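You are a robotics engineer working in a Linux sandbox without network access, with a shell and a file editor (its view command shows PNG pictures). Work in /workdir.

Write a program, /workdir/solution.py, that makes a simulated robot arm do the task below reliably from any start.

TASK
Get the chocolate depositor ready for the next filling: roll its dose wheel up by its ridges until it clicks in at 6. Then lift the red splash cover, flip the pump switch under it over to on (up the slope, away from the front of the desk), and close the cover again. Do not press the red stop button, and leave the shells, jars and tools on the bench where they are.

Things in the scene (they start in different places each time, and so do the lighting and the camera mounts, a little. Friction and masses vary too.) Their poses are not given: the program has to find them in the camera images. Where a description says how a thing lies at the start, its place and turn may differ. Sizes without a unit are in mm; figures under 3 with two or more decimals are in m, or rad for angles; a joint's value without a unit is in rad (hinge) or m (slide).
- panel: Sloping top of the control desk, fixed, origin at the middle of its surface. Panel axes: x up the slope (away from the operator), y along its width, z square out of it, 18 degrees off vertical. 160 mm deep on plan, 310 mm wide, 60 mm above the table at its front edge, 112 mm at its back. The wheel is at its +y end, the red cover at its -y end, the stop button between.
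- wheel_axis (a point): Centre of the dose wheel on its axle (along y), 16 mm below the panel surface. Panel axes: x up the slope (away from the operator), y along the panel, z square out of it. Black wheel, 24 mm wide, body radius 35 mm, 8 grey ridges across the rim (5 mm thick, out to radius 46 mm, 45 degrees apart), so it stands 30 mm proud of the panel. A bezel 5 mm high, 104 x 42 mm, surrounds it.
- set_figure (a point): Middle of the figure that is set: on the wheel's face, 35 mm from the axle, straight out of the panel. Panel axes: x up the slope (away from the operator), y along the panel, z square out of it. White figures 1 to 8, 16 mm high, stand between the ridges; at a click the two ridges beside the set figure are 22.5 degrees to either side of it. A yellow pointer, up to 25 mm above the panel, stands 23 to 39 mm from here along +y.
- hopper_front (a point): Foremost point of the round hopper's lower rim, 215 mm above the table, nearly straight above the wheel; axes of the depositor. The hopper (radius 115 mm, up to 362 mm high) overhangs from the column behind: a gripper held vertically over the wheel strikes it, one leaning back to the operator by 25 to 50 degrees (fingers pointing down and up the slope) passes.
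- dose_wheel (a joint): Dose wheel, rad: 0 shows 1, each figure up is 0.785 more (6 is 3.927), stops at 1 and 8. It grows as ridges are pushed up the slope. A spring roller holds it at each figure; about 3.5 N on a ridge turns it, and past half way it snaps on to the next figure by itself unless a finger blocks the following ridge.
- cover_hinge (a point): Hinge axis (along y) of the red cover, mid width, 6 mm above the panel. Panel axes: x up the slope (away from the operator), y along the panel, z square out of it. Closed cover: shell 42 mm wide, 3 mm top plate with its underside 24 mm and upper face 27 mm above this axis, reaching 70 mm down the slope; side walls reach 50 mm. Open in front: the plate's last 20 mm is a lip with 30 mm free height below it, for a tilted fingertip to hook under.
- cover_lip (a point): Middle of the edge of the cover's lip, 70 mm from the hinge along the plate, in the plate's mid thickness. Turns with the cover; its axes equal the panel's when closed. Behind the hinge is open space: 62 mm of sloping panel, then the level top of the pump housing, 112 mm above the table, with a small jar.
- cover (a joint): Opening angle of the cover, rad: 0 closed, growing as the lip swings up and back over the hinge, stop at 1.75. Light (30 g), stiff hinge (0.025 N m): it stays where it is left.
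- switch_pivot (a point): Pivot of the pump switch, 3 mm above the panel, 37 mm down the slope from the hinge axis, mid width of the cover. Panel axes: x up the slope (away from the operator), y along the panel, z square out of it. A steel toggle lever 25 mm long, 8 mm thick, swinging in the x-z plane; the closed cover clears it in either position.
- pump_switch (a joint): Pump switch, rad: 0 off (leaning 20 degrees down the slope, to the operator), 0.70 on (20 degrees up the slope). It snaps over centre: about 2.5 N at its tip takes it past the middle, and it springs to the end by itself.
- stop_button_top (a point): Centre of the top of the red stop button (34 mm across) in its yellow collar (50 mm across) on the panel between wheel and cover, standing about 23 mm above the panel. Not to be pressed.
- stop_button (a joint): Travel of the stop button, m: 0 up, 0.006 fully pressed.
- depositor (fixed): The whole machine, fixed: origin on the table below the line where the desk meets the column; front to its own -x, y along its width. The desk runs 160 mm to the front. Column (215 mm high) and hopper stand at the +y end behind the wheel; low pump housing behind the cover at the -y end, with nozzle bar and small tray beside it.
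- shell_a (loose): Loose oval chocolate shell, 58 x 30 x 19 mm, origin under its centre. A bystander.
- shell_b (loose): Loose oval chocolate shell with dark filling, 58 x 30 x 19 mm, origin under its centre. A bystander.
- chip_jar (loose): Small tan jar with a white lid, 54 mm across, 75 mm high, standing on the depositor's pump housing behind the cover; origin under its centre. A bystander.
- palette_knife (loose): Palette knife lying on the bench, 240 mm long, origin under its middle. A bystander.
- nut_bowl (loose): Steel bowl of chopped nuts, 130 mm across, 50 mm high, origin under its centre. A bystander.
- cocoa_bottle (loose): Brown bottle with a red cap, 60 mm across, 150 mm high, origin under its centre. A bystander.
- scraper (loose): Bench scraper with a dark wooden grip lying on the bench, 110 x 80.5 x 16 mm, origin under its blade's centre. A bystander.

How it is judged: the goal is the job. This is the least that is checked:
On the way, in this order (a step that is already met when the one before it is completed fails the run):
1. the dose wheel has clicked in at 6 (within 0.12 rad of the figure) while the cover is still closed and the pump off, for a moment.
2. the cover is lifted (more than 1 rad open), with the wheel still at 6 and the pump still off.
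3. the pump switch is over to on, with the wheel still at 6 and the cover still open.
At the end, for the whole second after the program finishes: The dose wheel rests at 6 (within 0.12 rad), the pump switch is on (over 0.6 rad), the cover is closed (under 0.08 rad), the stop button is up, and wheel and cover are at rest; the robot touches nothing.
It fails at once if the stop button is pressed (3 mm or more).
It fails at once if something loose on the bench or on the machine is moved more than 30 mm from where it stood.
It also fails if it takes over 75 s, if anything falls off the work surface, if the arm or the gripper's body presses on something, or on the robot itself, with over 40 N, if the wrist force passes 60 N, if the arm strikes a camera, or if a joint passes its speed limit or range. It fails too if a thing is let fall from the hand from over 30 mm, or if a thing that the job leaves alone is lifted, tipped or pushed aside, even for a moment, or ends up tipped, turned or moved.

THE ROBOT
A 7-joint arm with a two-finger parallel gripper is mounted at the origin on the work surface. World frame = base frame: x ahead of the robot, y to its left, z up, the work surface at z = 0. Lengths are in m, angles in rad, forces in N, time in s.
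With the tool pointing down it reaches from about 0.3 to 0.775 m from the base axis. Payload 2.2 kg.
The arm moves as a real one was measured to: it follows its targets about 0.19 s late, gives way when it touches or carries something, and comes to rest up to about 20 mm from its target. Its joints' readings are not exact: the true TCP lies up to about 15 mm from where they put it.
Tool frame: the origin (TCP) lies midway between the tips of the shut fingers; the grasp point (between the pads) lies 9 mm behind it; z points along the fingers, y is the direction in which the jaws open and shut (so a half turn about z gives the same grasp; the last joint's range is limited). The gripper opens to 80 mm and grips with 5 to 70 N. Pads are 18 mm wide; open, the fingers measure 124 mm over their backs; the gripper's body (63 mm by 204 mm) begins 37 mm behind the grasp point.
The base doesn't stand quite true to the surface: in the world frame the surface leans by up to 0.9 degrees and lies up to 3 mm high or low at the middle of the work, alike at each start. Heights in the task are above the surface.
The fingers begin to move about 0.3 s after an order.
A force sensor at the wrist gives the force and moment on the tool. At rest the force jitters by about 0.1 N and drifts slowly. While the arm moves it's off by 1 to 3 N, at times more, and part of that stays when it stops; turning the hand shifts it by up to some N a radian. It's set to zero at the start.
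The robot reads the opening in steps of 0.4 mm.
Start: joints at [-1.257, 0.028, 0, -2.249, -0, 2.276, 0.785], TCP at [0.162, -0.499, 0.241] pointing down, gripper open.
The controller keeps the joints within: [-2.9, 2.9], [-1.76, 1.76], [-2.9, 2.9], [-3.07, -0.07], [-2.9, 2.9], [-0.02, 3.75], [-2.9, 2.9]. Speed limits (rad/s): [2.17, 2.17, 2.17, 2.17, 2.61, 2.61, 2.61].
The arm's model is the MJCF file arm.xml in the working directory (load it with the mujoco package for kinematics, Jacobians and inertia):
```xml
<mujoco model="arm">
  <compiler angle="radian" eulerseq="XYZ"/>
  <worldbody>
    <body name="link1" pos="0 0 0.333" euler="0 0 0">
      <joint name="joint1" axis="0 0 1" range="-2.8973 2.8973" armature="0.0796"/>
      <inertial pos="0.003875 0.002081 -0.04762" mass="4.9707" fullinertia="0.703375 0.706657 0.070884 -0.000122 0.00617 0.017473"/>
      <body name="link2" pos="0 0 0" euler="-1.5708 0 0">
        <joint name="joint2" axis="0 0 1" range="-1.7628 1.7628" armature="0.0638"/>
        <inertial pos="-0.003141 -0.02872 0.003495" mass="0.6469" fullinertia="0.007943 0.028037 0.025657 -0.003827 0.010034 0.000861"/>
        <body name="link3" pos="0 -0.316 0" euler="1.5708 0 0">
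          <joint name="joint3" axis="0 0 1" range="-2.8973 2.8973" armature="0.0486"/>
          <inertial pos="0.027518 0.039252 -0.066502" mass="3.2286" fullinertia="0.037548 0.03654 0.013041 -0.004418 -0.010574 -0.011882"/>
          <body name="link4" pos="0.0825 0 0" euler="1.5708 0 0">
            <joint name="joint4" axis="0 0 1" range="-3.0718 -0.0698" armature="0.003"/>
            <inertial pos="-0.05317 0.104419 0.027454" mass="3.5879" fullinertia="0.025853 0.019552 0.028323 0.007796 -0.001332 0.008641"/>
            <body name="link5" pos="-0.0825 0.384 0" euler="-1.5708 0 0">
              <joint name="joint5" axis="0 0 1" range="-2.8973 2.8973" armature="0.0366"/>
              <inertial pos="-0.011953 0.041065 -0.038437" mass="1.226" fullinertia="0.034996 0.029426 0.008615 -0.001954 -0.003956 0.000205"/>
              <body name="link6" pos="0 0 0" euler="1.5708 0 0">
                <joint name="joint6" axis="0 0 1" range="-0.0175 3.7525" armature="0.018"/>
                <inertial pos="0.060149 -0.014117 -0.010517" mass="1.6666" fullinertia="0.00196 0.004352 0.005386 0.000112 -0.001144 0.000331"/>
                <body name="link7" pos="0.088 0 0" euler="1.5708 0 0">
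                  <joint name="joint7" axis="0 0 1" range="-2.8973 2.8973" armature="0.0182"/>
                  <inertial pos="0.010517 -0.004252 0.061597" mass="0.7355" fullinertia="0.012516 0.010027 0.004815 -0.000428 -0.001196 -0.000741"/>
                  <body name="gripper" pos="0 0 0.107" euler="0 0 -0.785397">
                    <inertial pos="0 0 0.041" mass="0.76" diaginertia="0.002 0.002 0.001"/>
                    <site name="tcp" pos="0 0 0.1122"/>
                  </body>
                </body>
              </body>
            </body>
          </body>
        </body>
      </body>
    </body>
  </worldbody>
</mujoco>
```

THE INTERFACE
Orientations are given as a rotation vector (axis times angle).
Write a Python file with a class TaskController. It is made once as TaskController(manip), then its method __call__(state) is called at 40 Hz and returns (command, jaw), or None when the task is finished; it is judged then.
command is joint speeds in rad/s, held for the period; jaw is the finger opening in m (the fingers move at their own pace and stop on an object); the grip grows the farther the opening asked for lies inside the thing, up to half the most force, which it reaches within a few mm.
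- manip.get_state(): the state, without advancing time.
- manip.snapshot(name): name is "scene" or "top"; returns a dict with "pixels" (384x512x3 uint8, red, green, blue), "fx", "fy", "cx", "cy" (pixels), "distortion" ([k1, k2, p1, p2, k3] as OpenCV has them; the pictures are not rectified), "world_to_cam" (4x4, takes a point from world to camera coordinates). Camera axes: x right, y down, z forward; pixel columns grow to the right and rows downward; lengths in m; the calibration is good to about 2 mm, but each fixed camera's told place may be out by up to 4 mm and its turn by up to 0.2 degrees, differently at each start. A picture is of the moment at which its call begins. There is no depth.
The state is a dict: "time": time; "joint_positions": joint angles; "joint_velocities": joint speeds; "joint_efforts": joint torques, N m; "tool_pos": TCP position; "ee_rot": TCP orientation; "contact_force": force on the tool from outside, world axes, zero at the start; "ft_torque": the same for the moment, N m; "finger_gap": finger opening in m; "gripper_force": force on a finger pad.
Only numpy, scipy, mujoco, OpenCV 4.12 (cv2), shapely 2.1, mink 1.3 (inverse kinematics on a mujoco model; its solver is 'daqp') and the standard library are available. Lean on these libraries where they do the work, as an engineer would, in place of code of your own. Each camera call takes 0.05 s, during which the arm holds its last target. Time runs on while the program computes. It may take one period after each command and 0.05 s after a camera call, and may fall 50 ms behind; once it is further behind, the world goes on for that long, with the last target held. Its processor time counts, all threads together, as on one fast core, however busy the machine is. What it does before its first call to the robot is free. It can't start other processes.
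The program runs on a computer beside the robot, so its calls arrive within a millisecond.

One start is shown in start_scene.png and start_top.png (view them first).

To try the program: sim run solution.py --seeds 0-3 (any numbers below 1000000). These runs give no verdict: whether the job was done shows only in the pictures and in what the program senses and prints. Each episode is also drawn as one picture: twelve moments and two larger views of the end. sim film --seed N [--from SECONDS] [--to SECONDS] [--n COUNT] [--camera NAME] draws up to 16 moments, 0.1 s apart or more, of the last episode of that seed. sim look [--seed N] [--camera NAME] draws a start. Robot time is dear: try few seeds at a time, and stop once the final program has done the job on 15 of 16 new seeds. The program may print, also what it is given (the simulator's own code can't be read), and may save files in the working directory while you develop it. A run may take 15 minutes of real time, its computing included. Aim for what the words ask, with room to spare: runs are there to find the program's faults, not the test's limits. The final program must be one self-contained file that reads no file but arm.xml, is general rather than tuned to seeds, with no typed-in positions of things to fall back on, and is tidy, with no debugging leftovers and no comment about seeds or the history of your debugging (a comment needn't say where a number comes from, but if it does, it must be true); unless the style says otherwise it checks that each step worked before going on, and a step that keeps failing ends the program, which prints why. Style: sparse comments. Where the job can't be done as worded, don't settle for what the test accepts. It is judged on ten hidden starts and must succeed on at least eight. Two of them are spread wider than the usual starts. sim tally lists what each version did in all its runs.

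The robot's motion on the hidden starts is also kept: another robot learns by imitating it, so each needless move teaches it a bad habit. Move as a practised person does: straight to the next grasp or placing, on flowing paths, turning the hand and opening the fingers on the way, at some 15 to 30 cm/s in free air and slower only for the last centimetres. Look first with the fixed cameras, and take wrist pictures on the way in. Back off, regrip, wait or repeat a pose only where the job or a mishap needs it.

View /workdir/start_scene.png

View /workdir/start_top.png

```bash
cd /workdir; ls -la; cat arm.xml | head -5; sim --help; sim run --help; sim look --help; sim film --help; nproc; python -V
```

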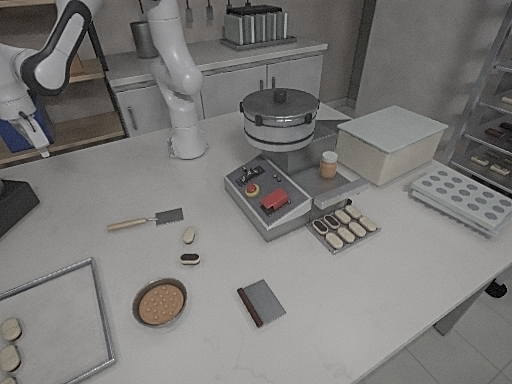

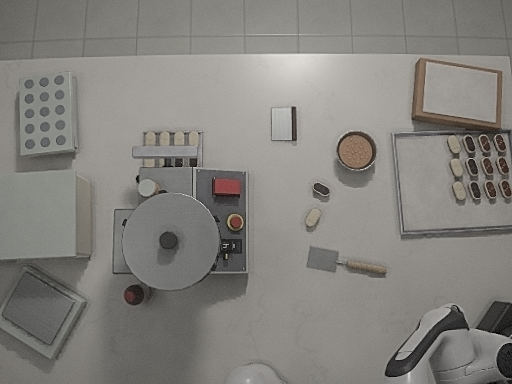

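```text
total 564
drwxr-xr-x  3 agent agent   4096 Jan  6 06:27 .
drwxr-xr-x 23 root  root    4096 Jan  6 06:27 ..
-rw-r--r--  1 agent agent   2543 Jan  1  1970 arm.xml
drwxr-xr-x  2 agent agent   4096 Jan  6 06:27 pics
-rw-r--r--  1 agent agent 295316 Jan  1  1970 start_scene.png
-rw-r--r--  1 agent agent 261326 Jan  1  1970 start_top.png
<mujoco model="arm">
  <compiler angle="radian" eulerseq="XYZ"/>
  <worldbody>
    <body name="link1" pos="0 0 0.333" euler="0 0 0">
      <joint name="joint1" axis="0 0 1" range="-2.8973 2.8973" armature="0.0796"/>
usage: sim [-h] {run,look,film,tally} ...

positional arguments:
  {run,look,film,tally}

options:
  -h, --help            show this help message and exit
usage: sim run [-h] [--seeds SEEDS] [--film] program

positional arguments:
  program

options:
  -h, --help     show this help message and exit
  --seeds SEEDS
  --film
usage: sim look [-h] [--seed SEED] [--camera CAMERA]

options:
  -h, --help       show this help message and exit
  --seed SEED
  --camera CAMERA
usage: sim film [-h] [--seed SEED] [--from START] [--to STOP] [--n N]
                [--camera CAMERA]

options:
  -h, --help       show this help message and exit
  --seed SEED
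  --from START
  --to STOP
  --n N
  --camera CAMERA
4
Python 3.13.15
```

```bash
cd /workdir; sim look --seed 1; sim look --seed 2 --camera top; sim look --seed 2 --camera foo; ls -la pics; sim tally; python -c "
import cv2
for n in ['scene','top']:
    im=cv2.imread(f'start_{n}.png'); print(im.shape)
    c = im[70:270,190:410] if n=='scene' else im[120:320,90:310]
    cv2.imwrite(f'/tmp/{n}.png',cv2.resize(c,None,fx=5,fy=5,interpolation=cv2.INTER_CUBIC))
"
```

View /tmp/scene.png

View /tmp/top.png

```text
picture: /workdir/pics/look_1.png
picture: /workdir/pics/look_2.png
total 580
drwxr-xr-x 2 agent agent   4096 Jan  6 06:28 .
drwxr-xr-x 3 agent agent   4096 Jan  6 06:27 ..
-rw-r--r-- 1 agent agent 311763 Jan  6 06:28 look_1.png
-rw-r--r-- 1 agent agent 268132 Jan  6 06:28 look_2.png
no runs yet
(384, 512, 3)
(384, 512, 3)
refused: cameras: scene, top
```

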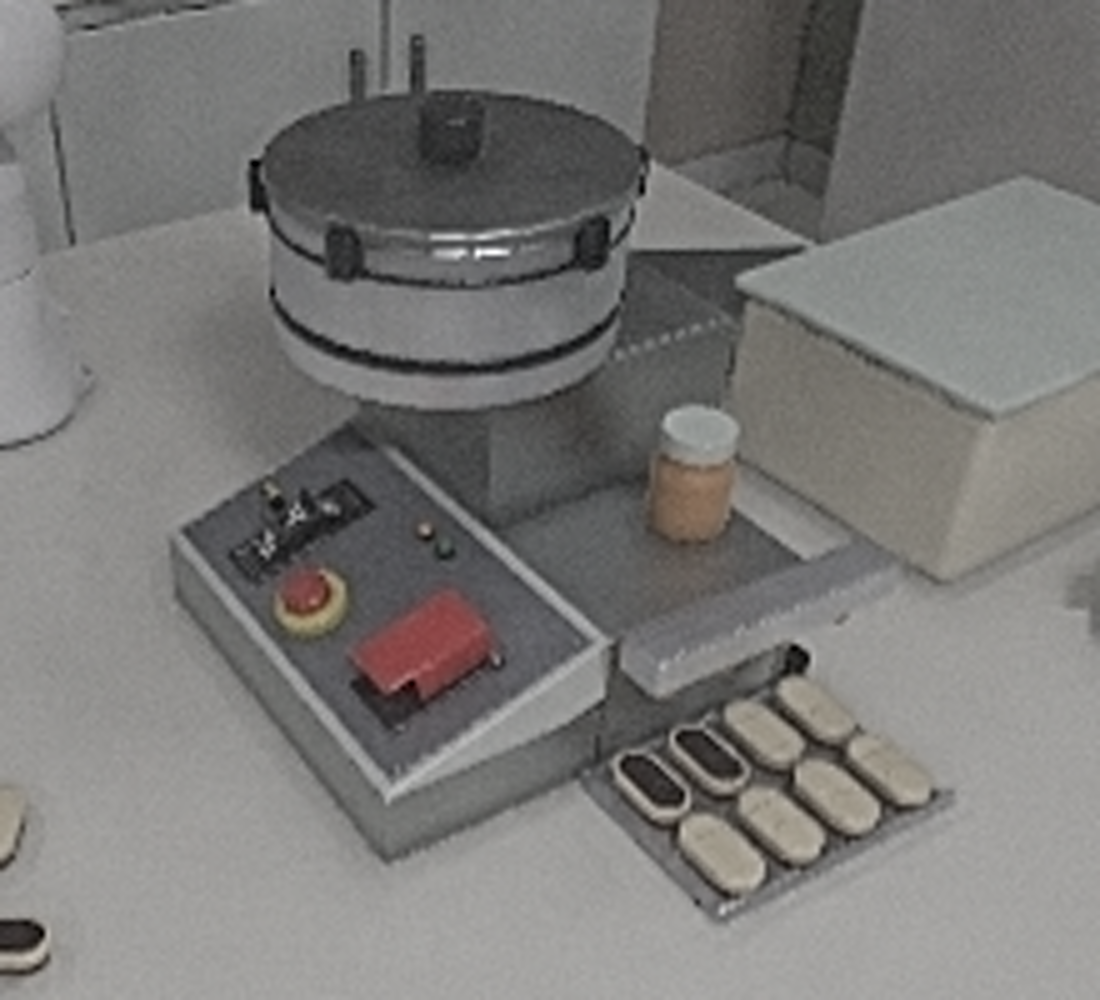

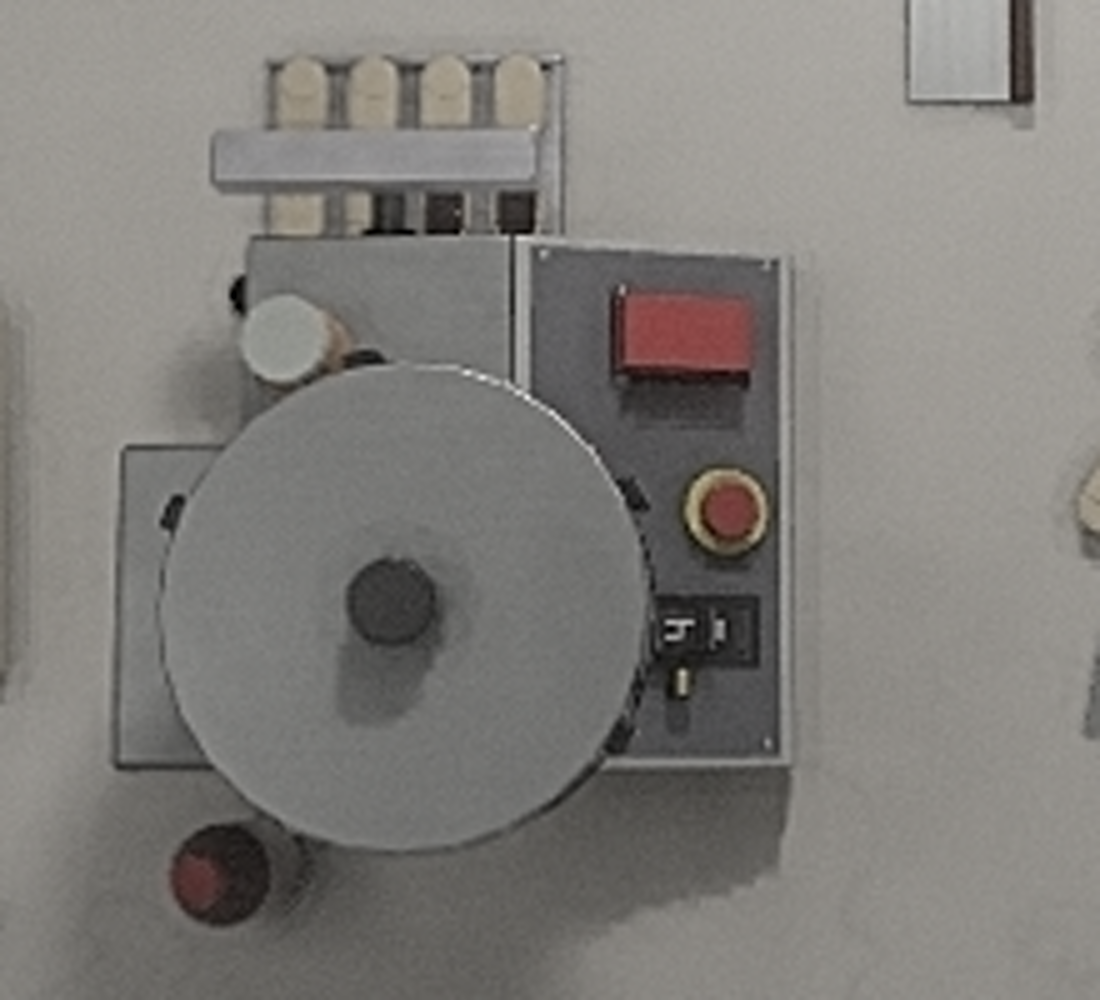

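```bash
cd /workdir; mkdir -p looks; for s in $(seq 0 23); do for c in top scene; do sim look --seed $s --camera $c >/dev/null; cp pics/look_$s.png looks/${c}_$s.png; done; done; python -c "
import cv2,numpy as np
for c in ['top','scene']:
    ims=[cv2.imread(f'looks/{c}_{s}.png') for s in range(12)]
    print(ims[0].shape)
    cv2.imwrite(f'/tmp/{c}.png',np.vstack([np.hstack(ims[i:i+4]) for i in range(0,12,4)]))
"; sim tally
```

View /tmp/top.png

View /tmp/scene.png

```text
no runs yet
cp: cannot stat 'pics/look_0.png': No such file or directory
cp: cannot stat 'pics/look_0.png': No such file or directory
cp: cannot stat 'pics/look_3.png': No such file or directory
cp: cannot stat 'pics/look_3.png': No such file or directory
[ WARN:0@0.012] global loadsave.cpp:275 findDecoder imread_('looks/top_0.png'): can't open/read file: check file path/integrity
[ WARN:0@0.026] global loadsave.cpp:275 findDecoder imread_('looks/top_3.png'): can't open/read file: check file path/integrity
Traceback (most recent call last):
  File "<string>", line 5, in <module>
    print(ims[0].shape)
          ^^^^^^^^^^^^
AttributeError: 'NoneType' object has no attribute 'shape'
```

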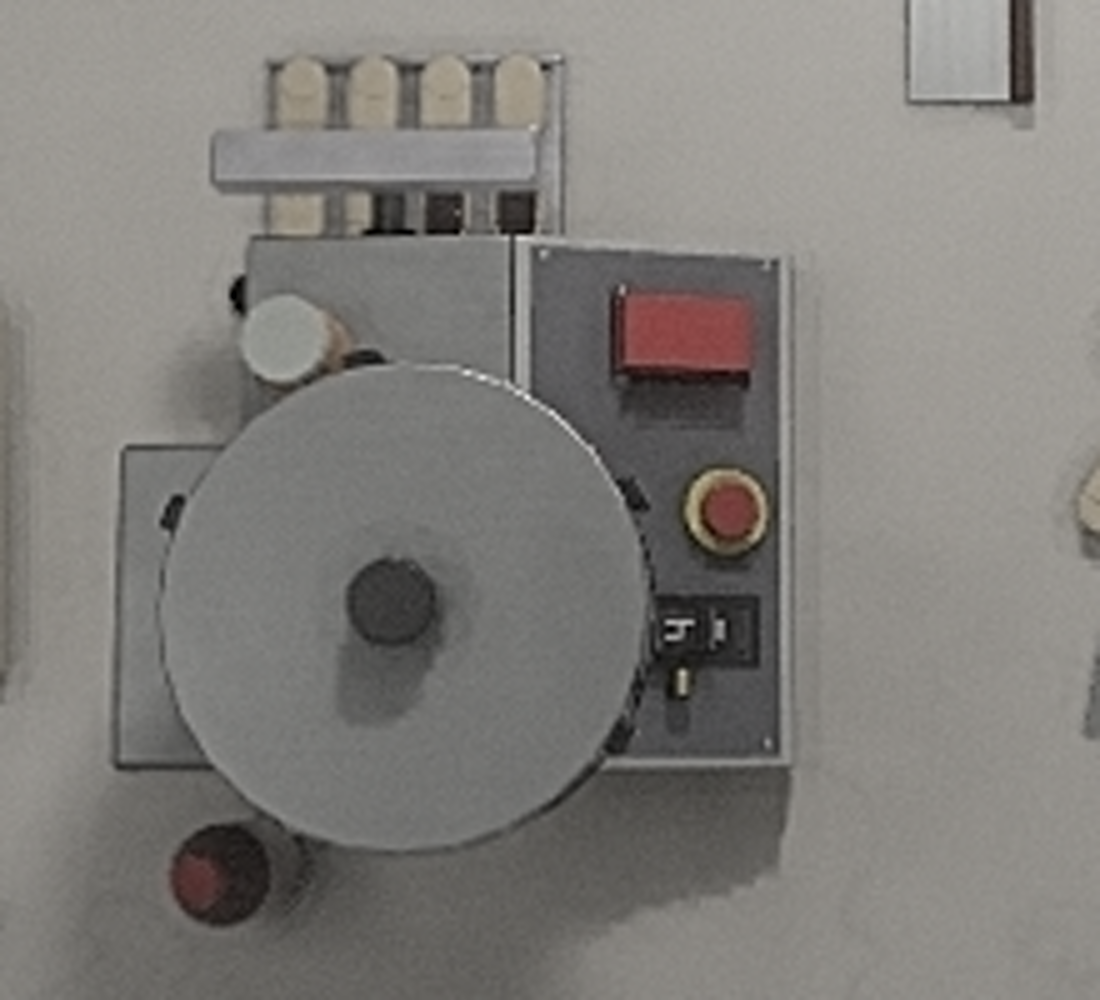

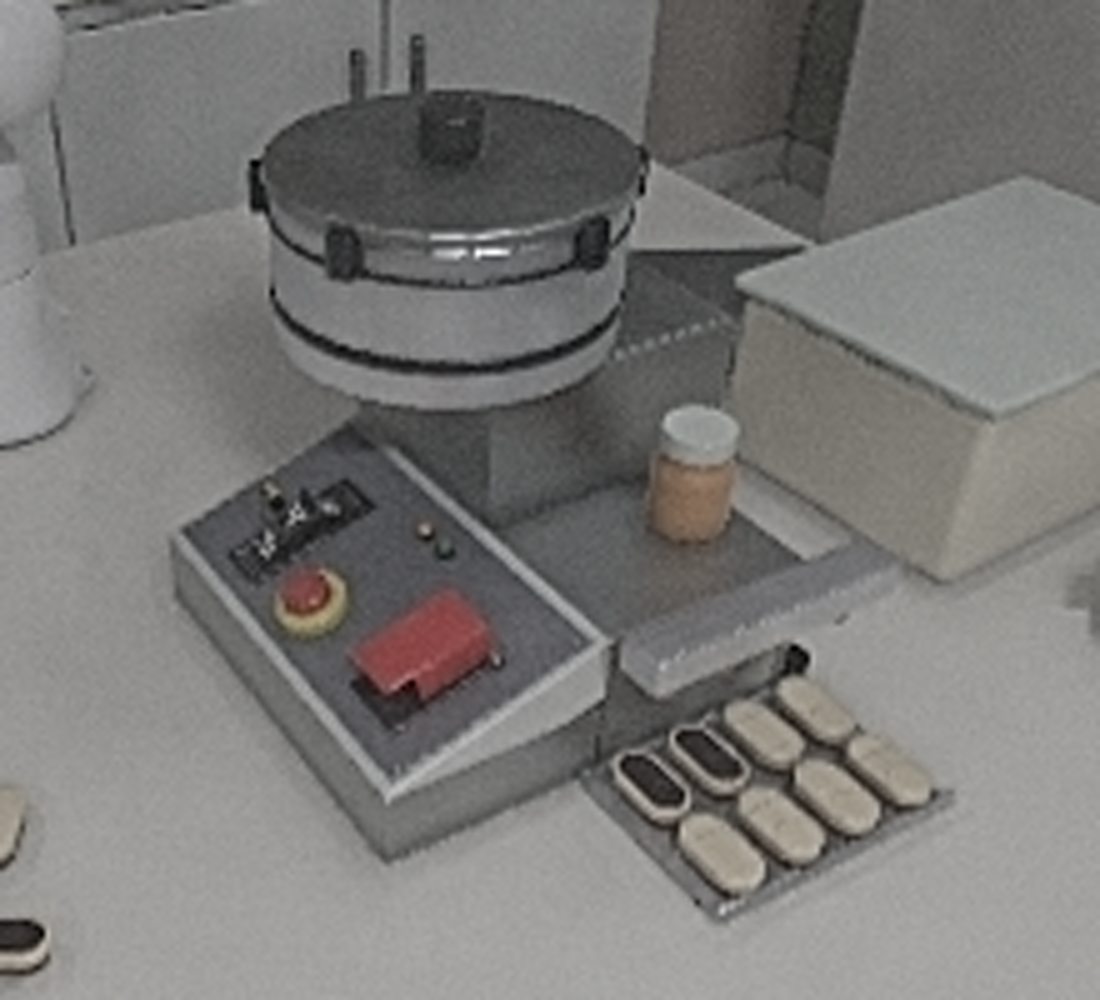

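```bash
cd /workdir; ls pics; rm looks/*; for s in $(seq 0 23); do i=$((3+2*s)); cp pics/look_$i.png looks/top_$s.png; cp pics/look_$((i+1)).png looks/scene_$s.png; done; python -c "
import cv2,numpy as np
for c in ['top','scene']:
    ims=[cv2.imread(f'looks/{c}_{s}.png') for s in range(12)]
    print(ims[0].shape)
    cv2.imwrite(f'/tmp/{c}.png',np.vstack([np.hstack(ims[i:i+4]) for i in range(0,12,4)]))
"
```

View /tmp/top.png

View /tmp/scene.png

```text
look_1.png
look_10.png
look_11.png
look_12.png
look_13.png
look_14.png
look_15.png
look_16.png
look_17.png
look_18.png
look_19.png
look_2.png
look_20.png
look_21.png
look_22.png
look_23.png
look_24.png
look_25.png
look_26.png
look_27.png
look_28.png
look_29.png
look_30.png
look_31.png
look_32.png
look_33.png
look_34.png
look_35.png
look_36.png
look_37.png
look_38.png
look_39.png
look_4.png
look_40.png
look_41.png
look_42.png
look_43.png
look_44.png
look_45.png
look_46.png
look_47.png
look_48.png
look_49.png
look_5.png
look_50.png
look_51.png
look_6.png
look_7.png
look_8.png
look_9.png
cp: cannot stat 'pics/look_3.png': No such file or directory
[ WARN:0@0.009] global loadsave.cpp:275 findDecoder imread_('looks/top_0.png'): can't open/read file: check file path/integrity
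Traceback (most recent call last):
  File "<string>", line 5, in <module>
    print(ims[0].shape)
          ^^^^^^^^^^^^
AttributeError: 'NoneType' object has no attribute 'shape'
```

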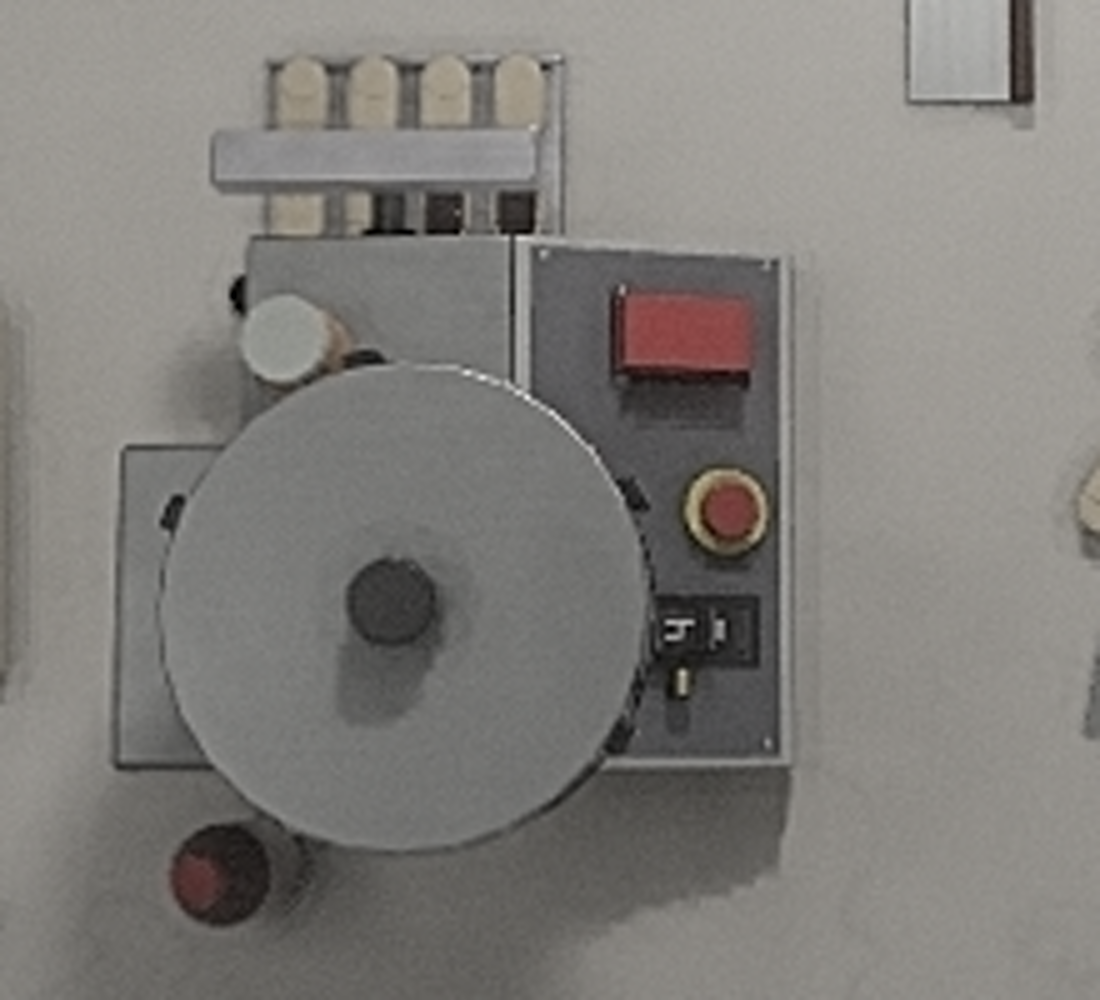

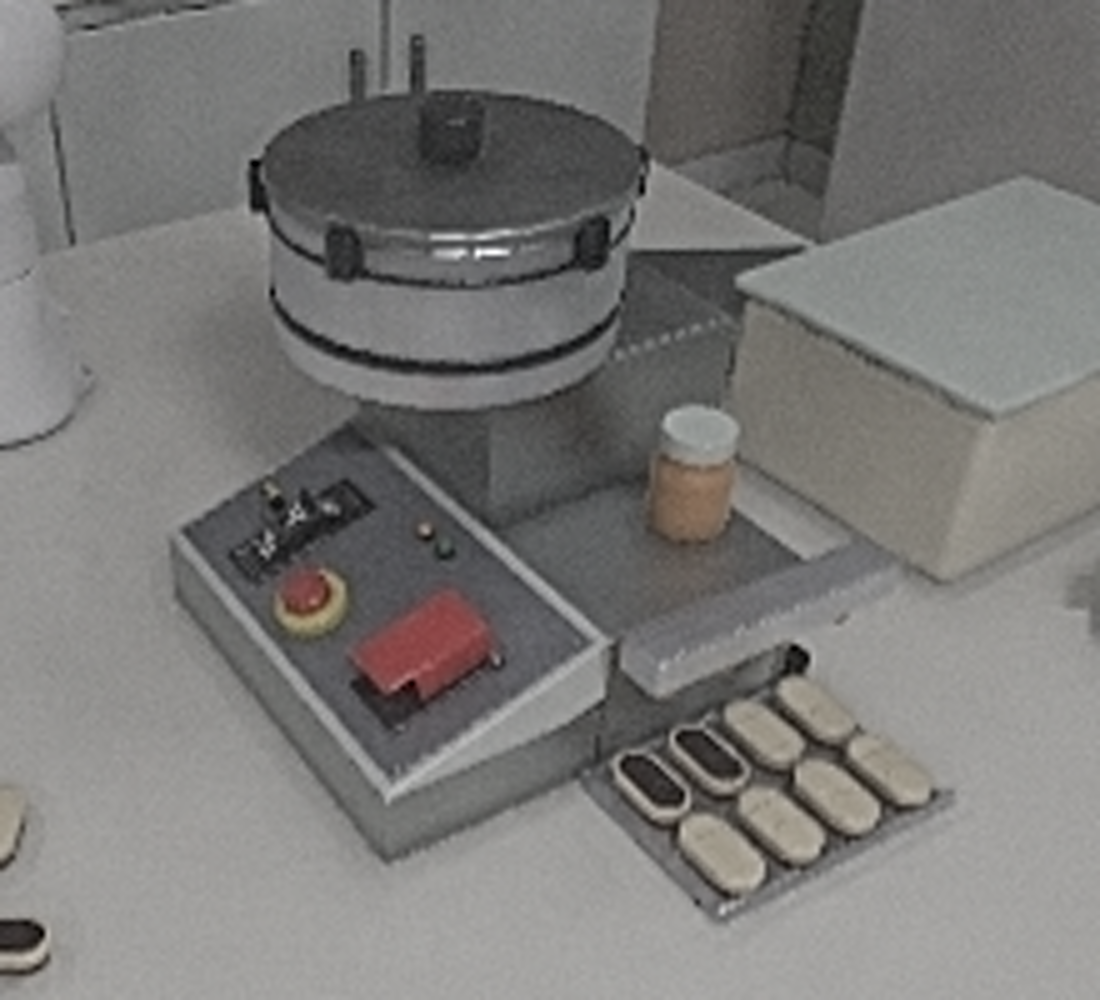

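```bash
cd /workdir; rm looks/*; for s in $(seq 0 23); do i=$((4+2*s)); cp pics/look_$i.png looks/top_$s.png; cp pics/look_$((i+1)).png looks/scene_$s.png; done; python -c "
import cv2,numpy as np
for c in ['top','scene']:
    ims=[cv2.imread(f'looks/{c}_{s}.png') for s in range(12)]
    print(ims[0].shape)
    cv2.imwrite(f'/tmp/m_{c}.png',np.vstack([np.hstack(ims[i:i+4]) for i in range(0,12,4)]))
"
```

View /tmp/m_top.png

View /tmp/m_scene.png

```text
(384, 512, 3)
(384, 512, 3)
```

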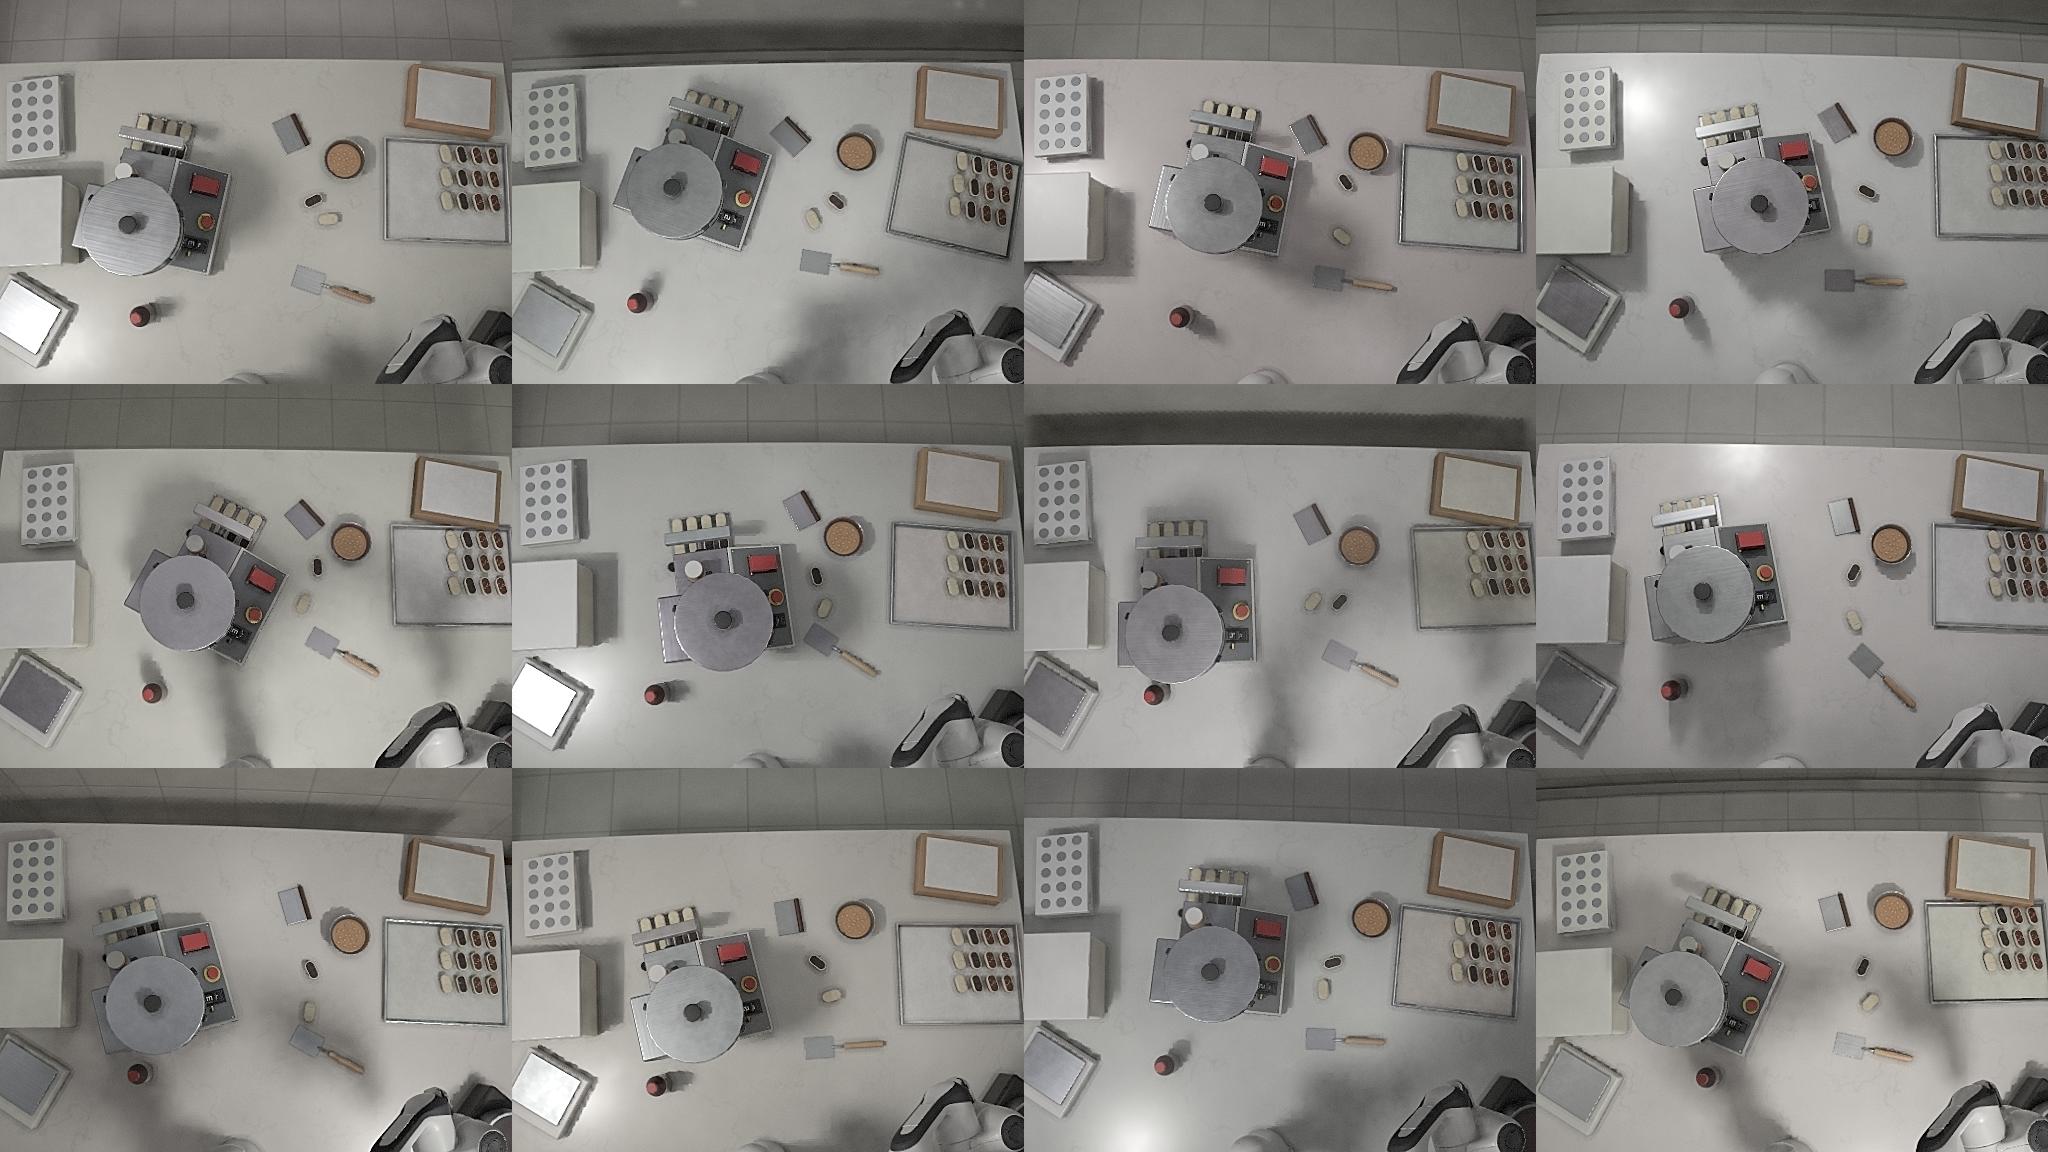

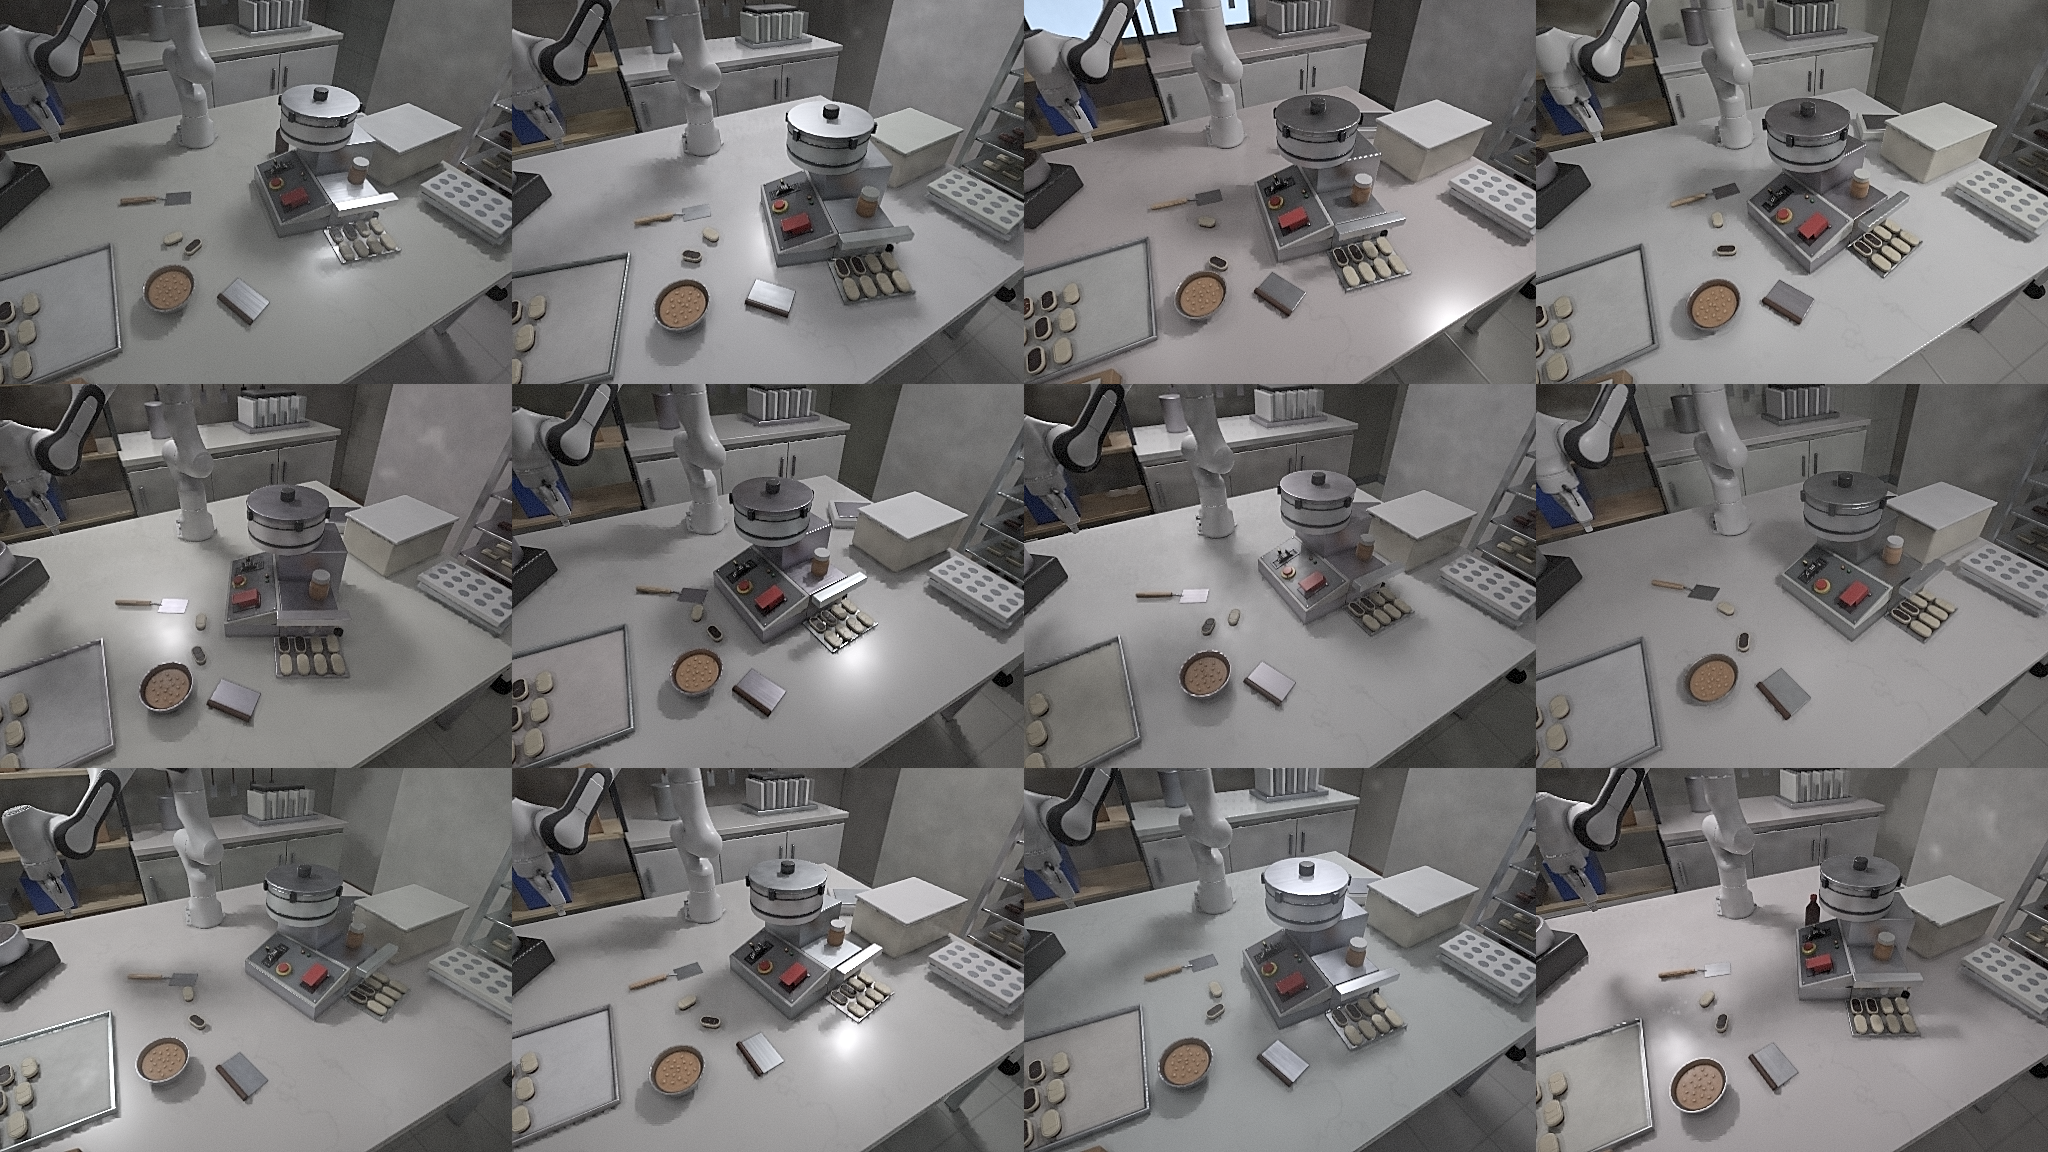

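```bash
cd /workdir; mkdir -p data dev; cat > dev/capture.py <<'E'
import pickle, time, os, numpy as np
class TaskController:
    def __init__(s, manip): s.m = manip
    def __call__(s, state):
        d = {'state': state, 'top': [], 'scene': []}
        for i in range(3):
            for c in ('top', 'scene'): d[c].append(s.m.snapshot(c))
        n = len([f for f in os.listdir('data') if f.startswith('cap_')])
        pickle.dump(d, open(f'data/cap_{n}.pkl', 'wb'))
        print(n, {k: v for k, v in d['top'][0].items() if k != 'pixels'}, {k: v for k, v in d['scene'][0].items() if k != 'pixels'}, state)
        return None
E
time sim run dev/capture.py --seeds 0-0; ls data pics | tail
```

```text
seed 0: ran (1.6 s)
  peaks (forces smoothed over 0.04 s; joint_speed as a share of its limit): {'wrist_N': 0.07, 'joint_speed': 0.0}
  printed:
    0 {'fx': 474.7185543702209, 'fy': 474.7185543702209, 'cx': 249.46245531969458, 'cy': 195.49616884817738, 'distortion': array([-0.10686977,  0.        ,  0.        ,  0.        ,  0.        ]), 'world_to_cam': array([[-0.00588319, -0.99997471, -0.00399509, -0.00894187],
           [-0.98572748,  0.00647146, -0.16822444,  0.59410641],
           [ 0.16824604,  0.00294837, -0.98574062,  1.35957627],
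           [ 0.        ,  0.        ,  0.        ,  1.        ]])} {'fx': 287.74994287815883, 'fy': 287.74994287815883, 'cx': 254.55018717246222, 'cy': 193.25585031446465, 'distortion': array([-0.00909164,  0.        ,  0.        ,  0.        ,  0.        ]), 'world_to_cam': array([[ 0.44764052,  0.89416322,  0.0094925 , -0.25665982],
           [ 0.59612985, -0.29049147, -0.74849443, -0.23774259],
           [-0.66651869,  0.34071519, -0.66307314,  1.31670249],
           [ 0.        ,  0.        ,  0.        ,  1.        ]])} {'time': 0.0, 'joint_positions': array([-1.25711310e+00,  3.14311364e-02,  1.25288407e-04, -2.24865430e+00,
           -1.46785595e-07,  2.27645656e+00,  7.85425224e-01]), 'joint_velocities': array([-1.03833133e-03, -3.79204717e-04, -8.76117324e-04, -2.45774322e-04,
            5.47409282e-04,  1.43418405e-03, -9.53760433e-05]), 'joint_efforts': array([-1.63172047e-01, -2.98380623e+01, -9.47336115e-02,  2.11843470e+01,
            4.75171015e-01,  2.37666364e+00, -2.18361243e-02]), 'tool_pos': array([ 0.16197094, -0.49908984,  0.23923937]), 'ee_rot': array([-2.53952093,  1.84580518,  0.00460436]), 'contact_force': array([0., 0., 0.]), 'ft_torque': array([-0.00226929, -0.00146786, -0.00341338]), 'gripper_force': 0.0, 'finger_gap': 0.08035199999999999}
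1 run
look_47.png
look_48.png
look_49.png
look_5.png
look_50.png
look_51.png
look_6.png
look_7.png
look_8.png
look_9.png

real	0m5.466s
user	0m0.024s
sys	0m0.016s
```

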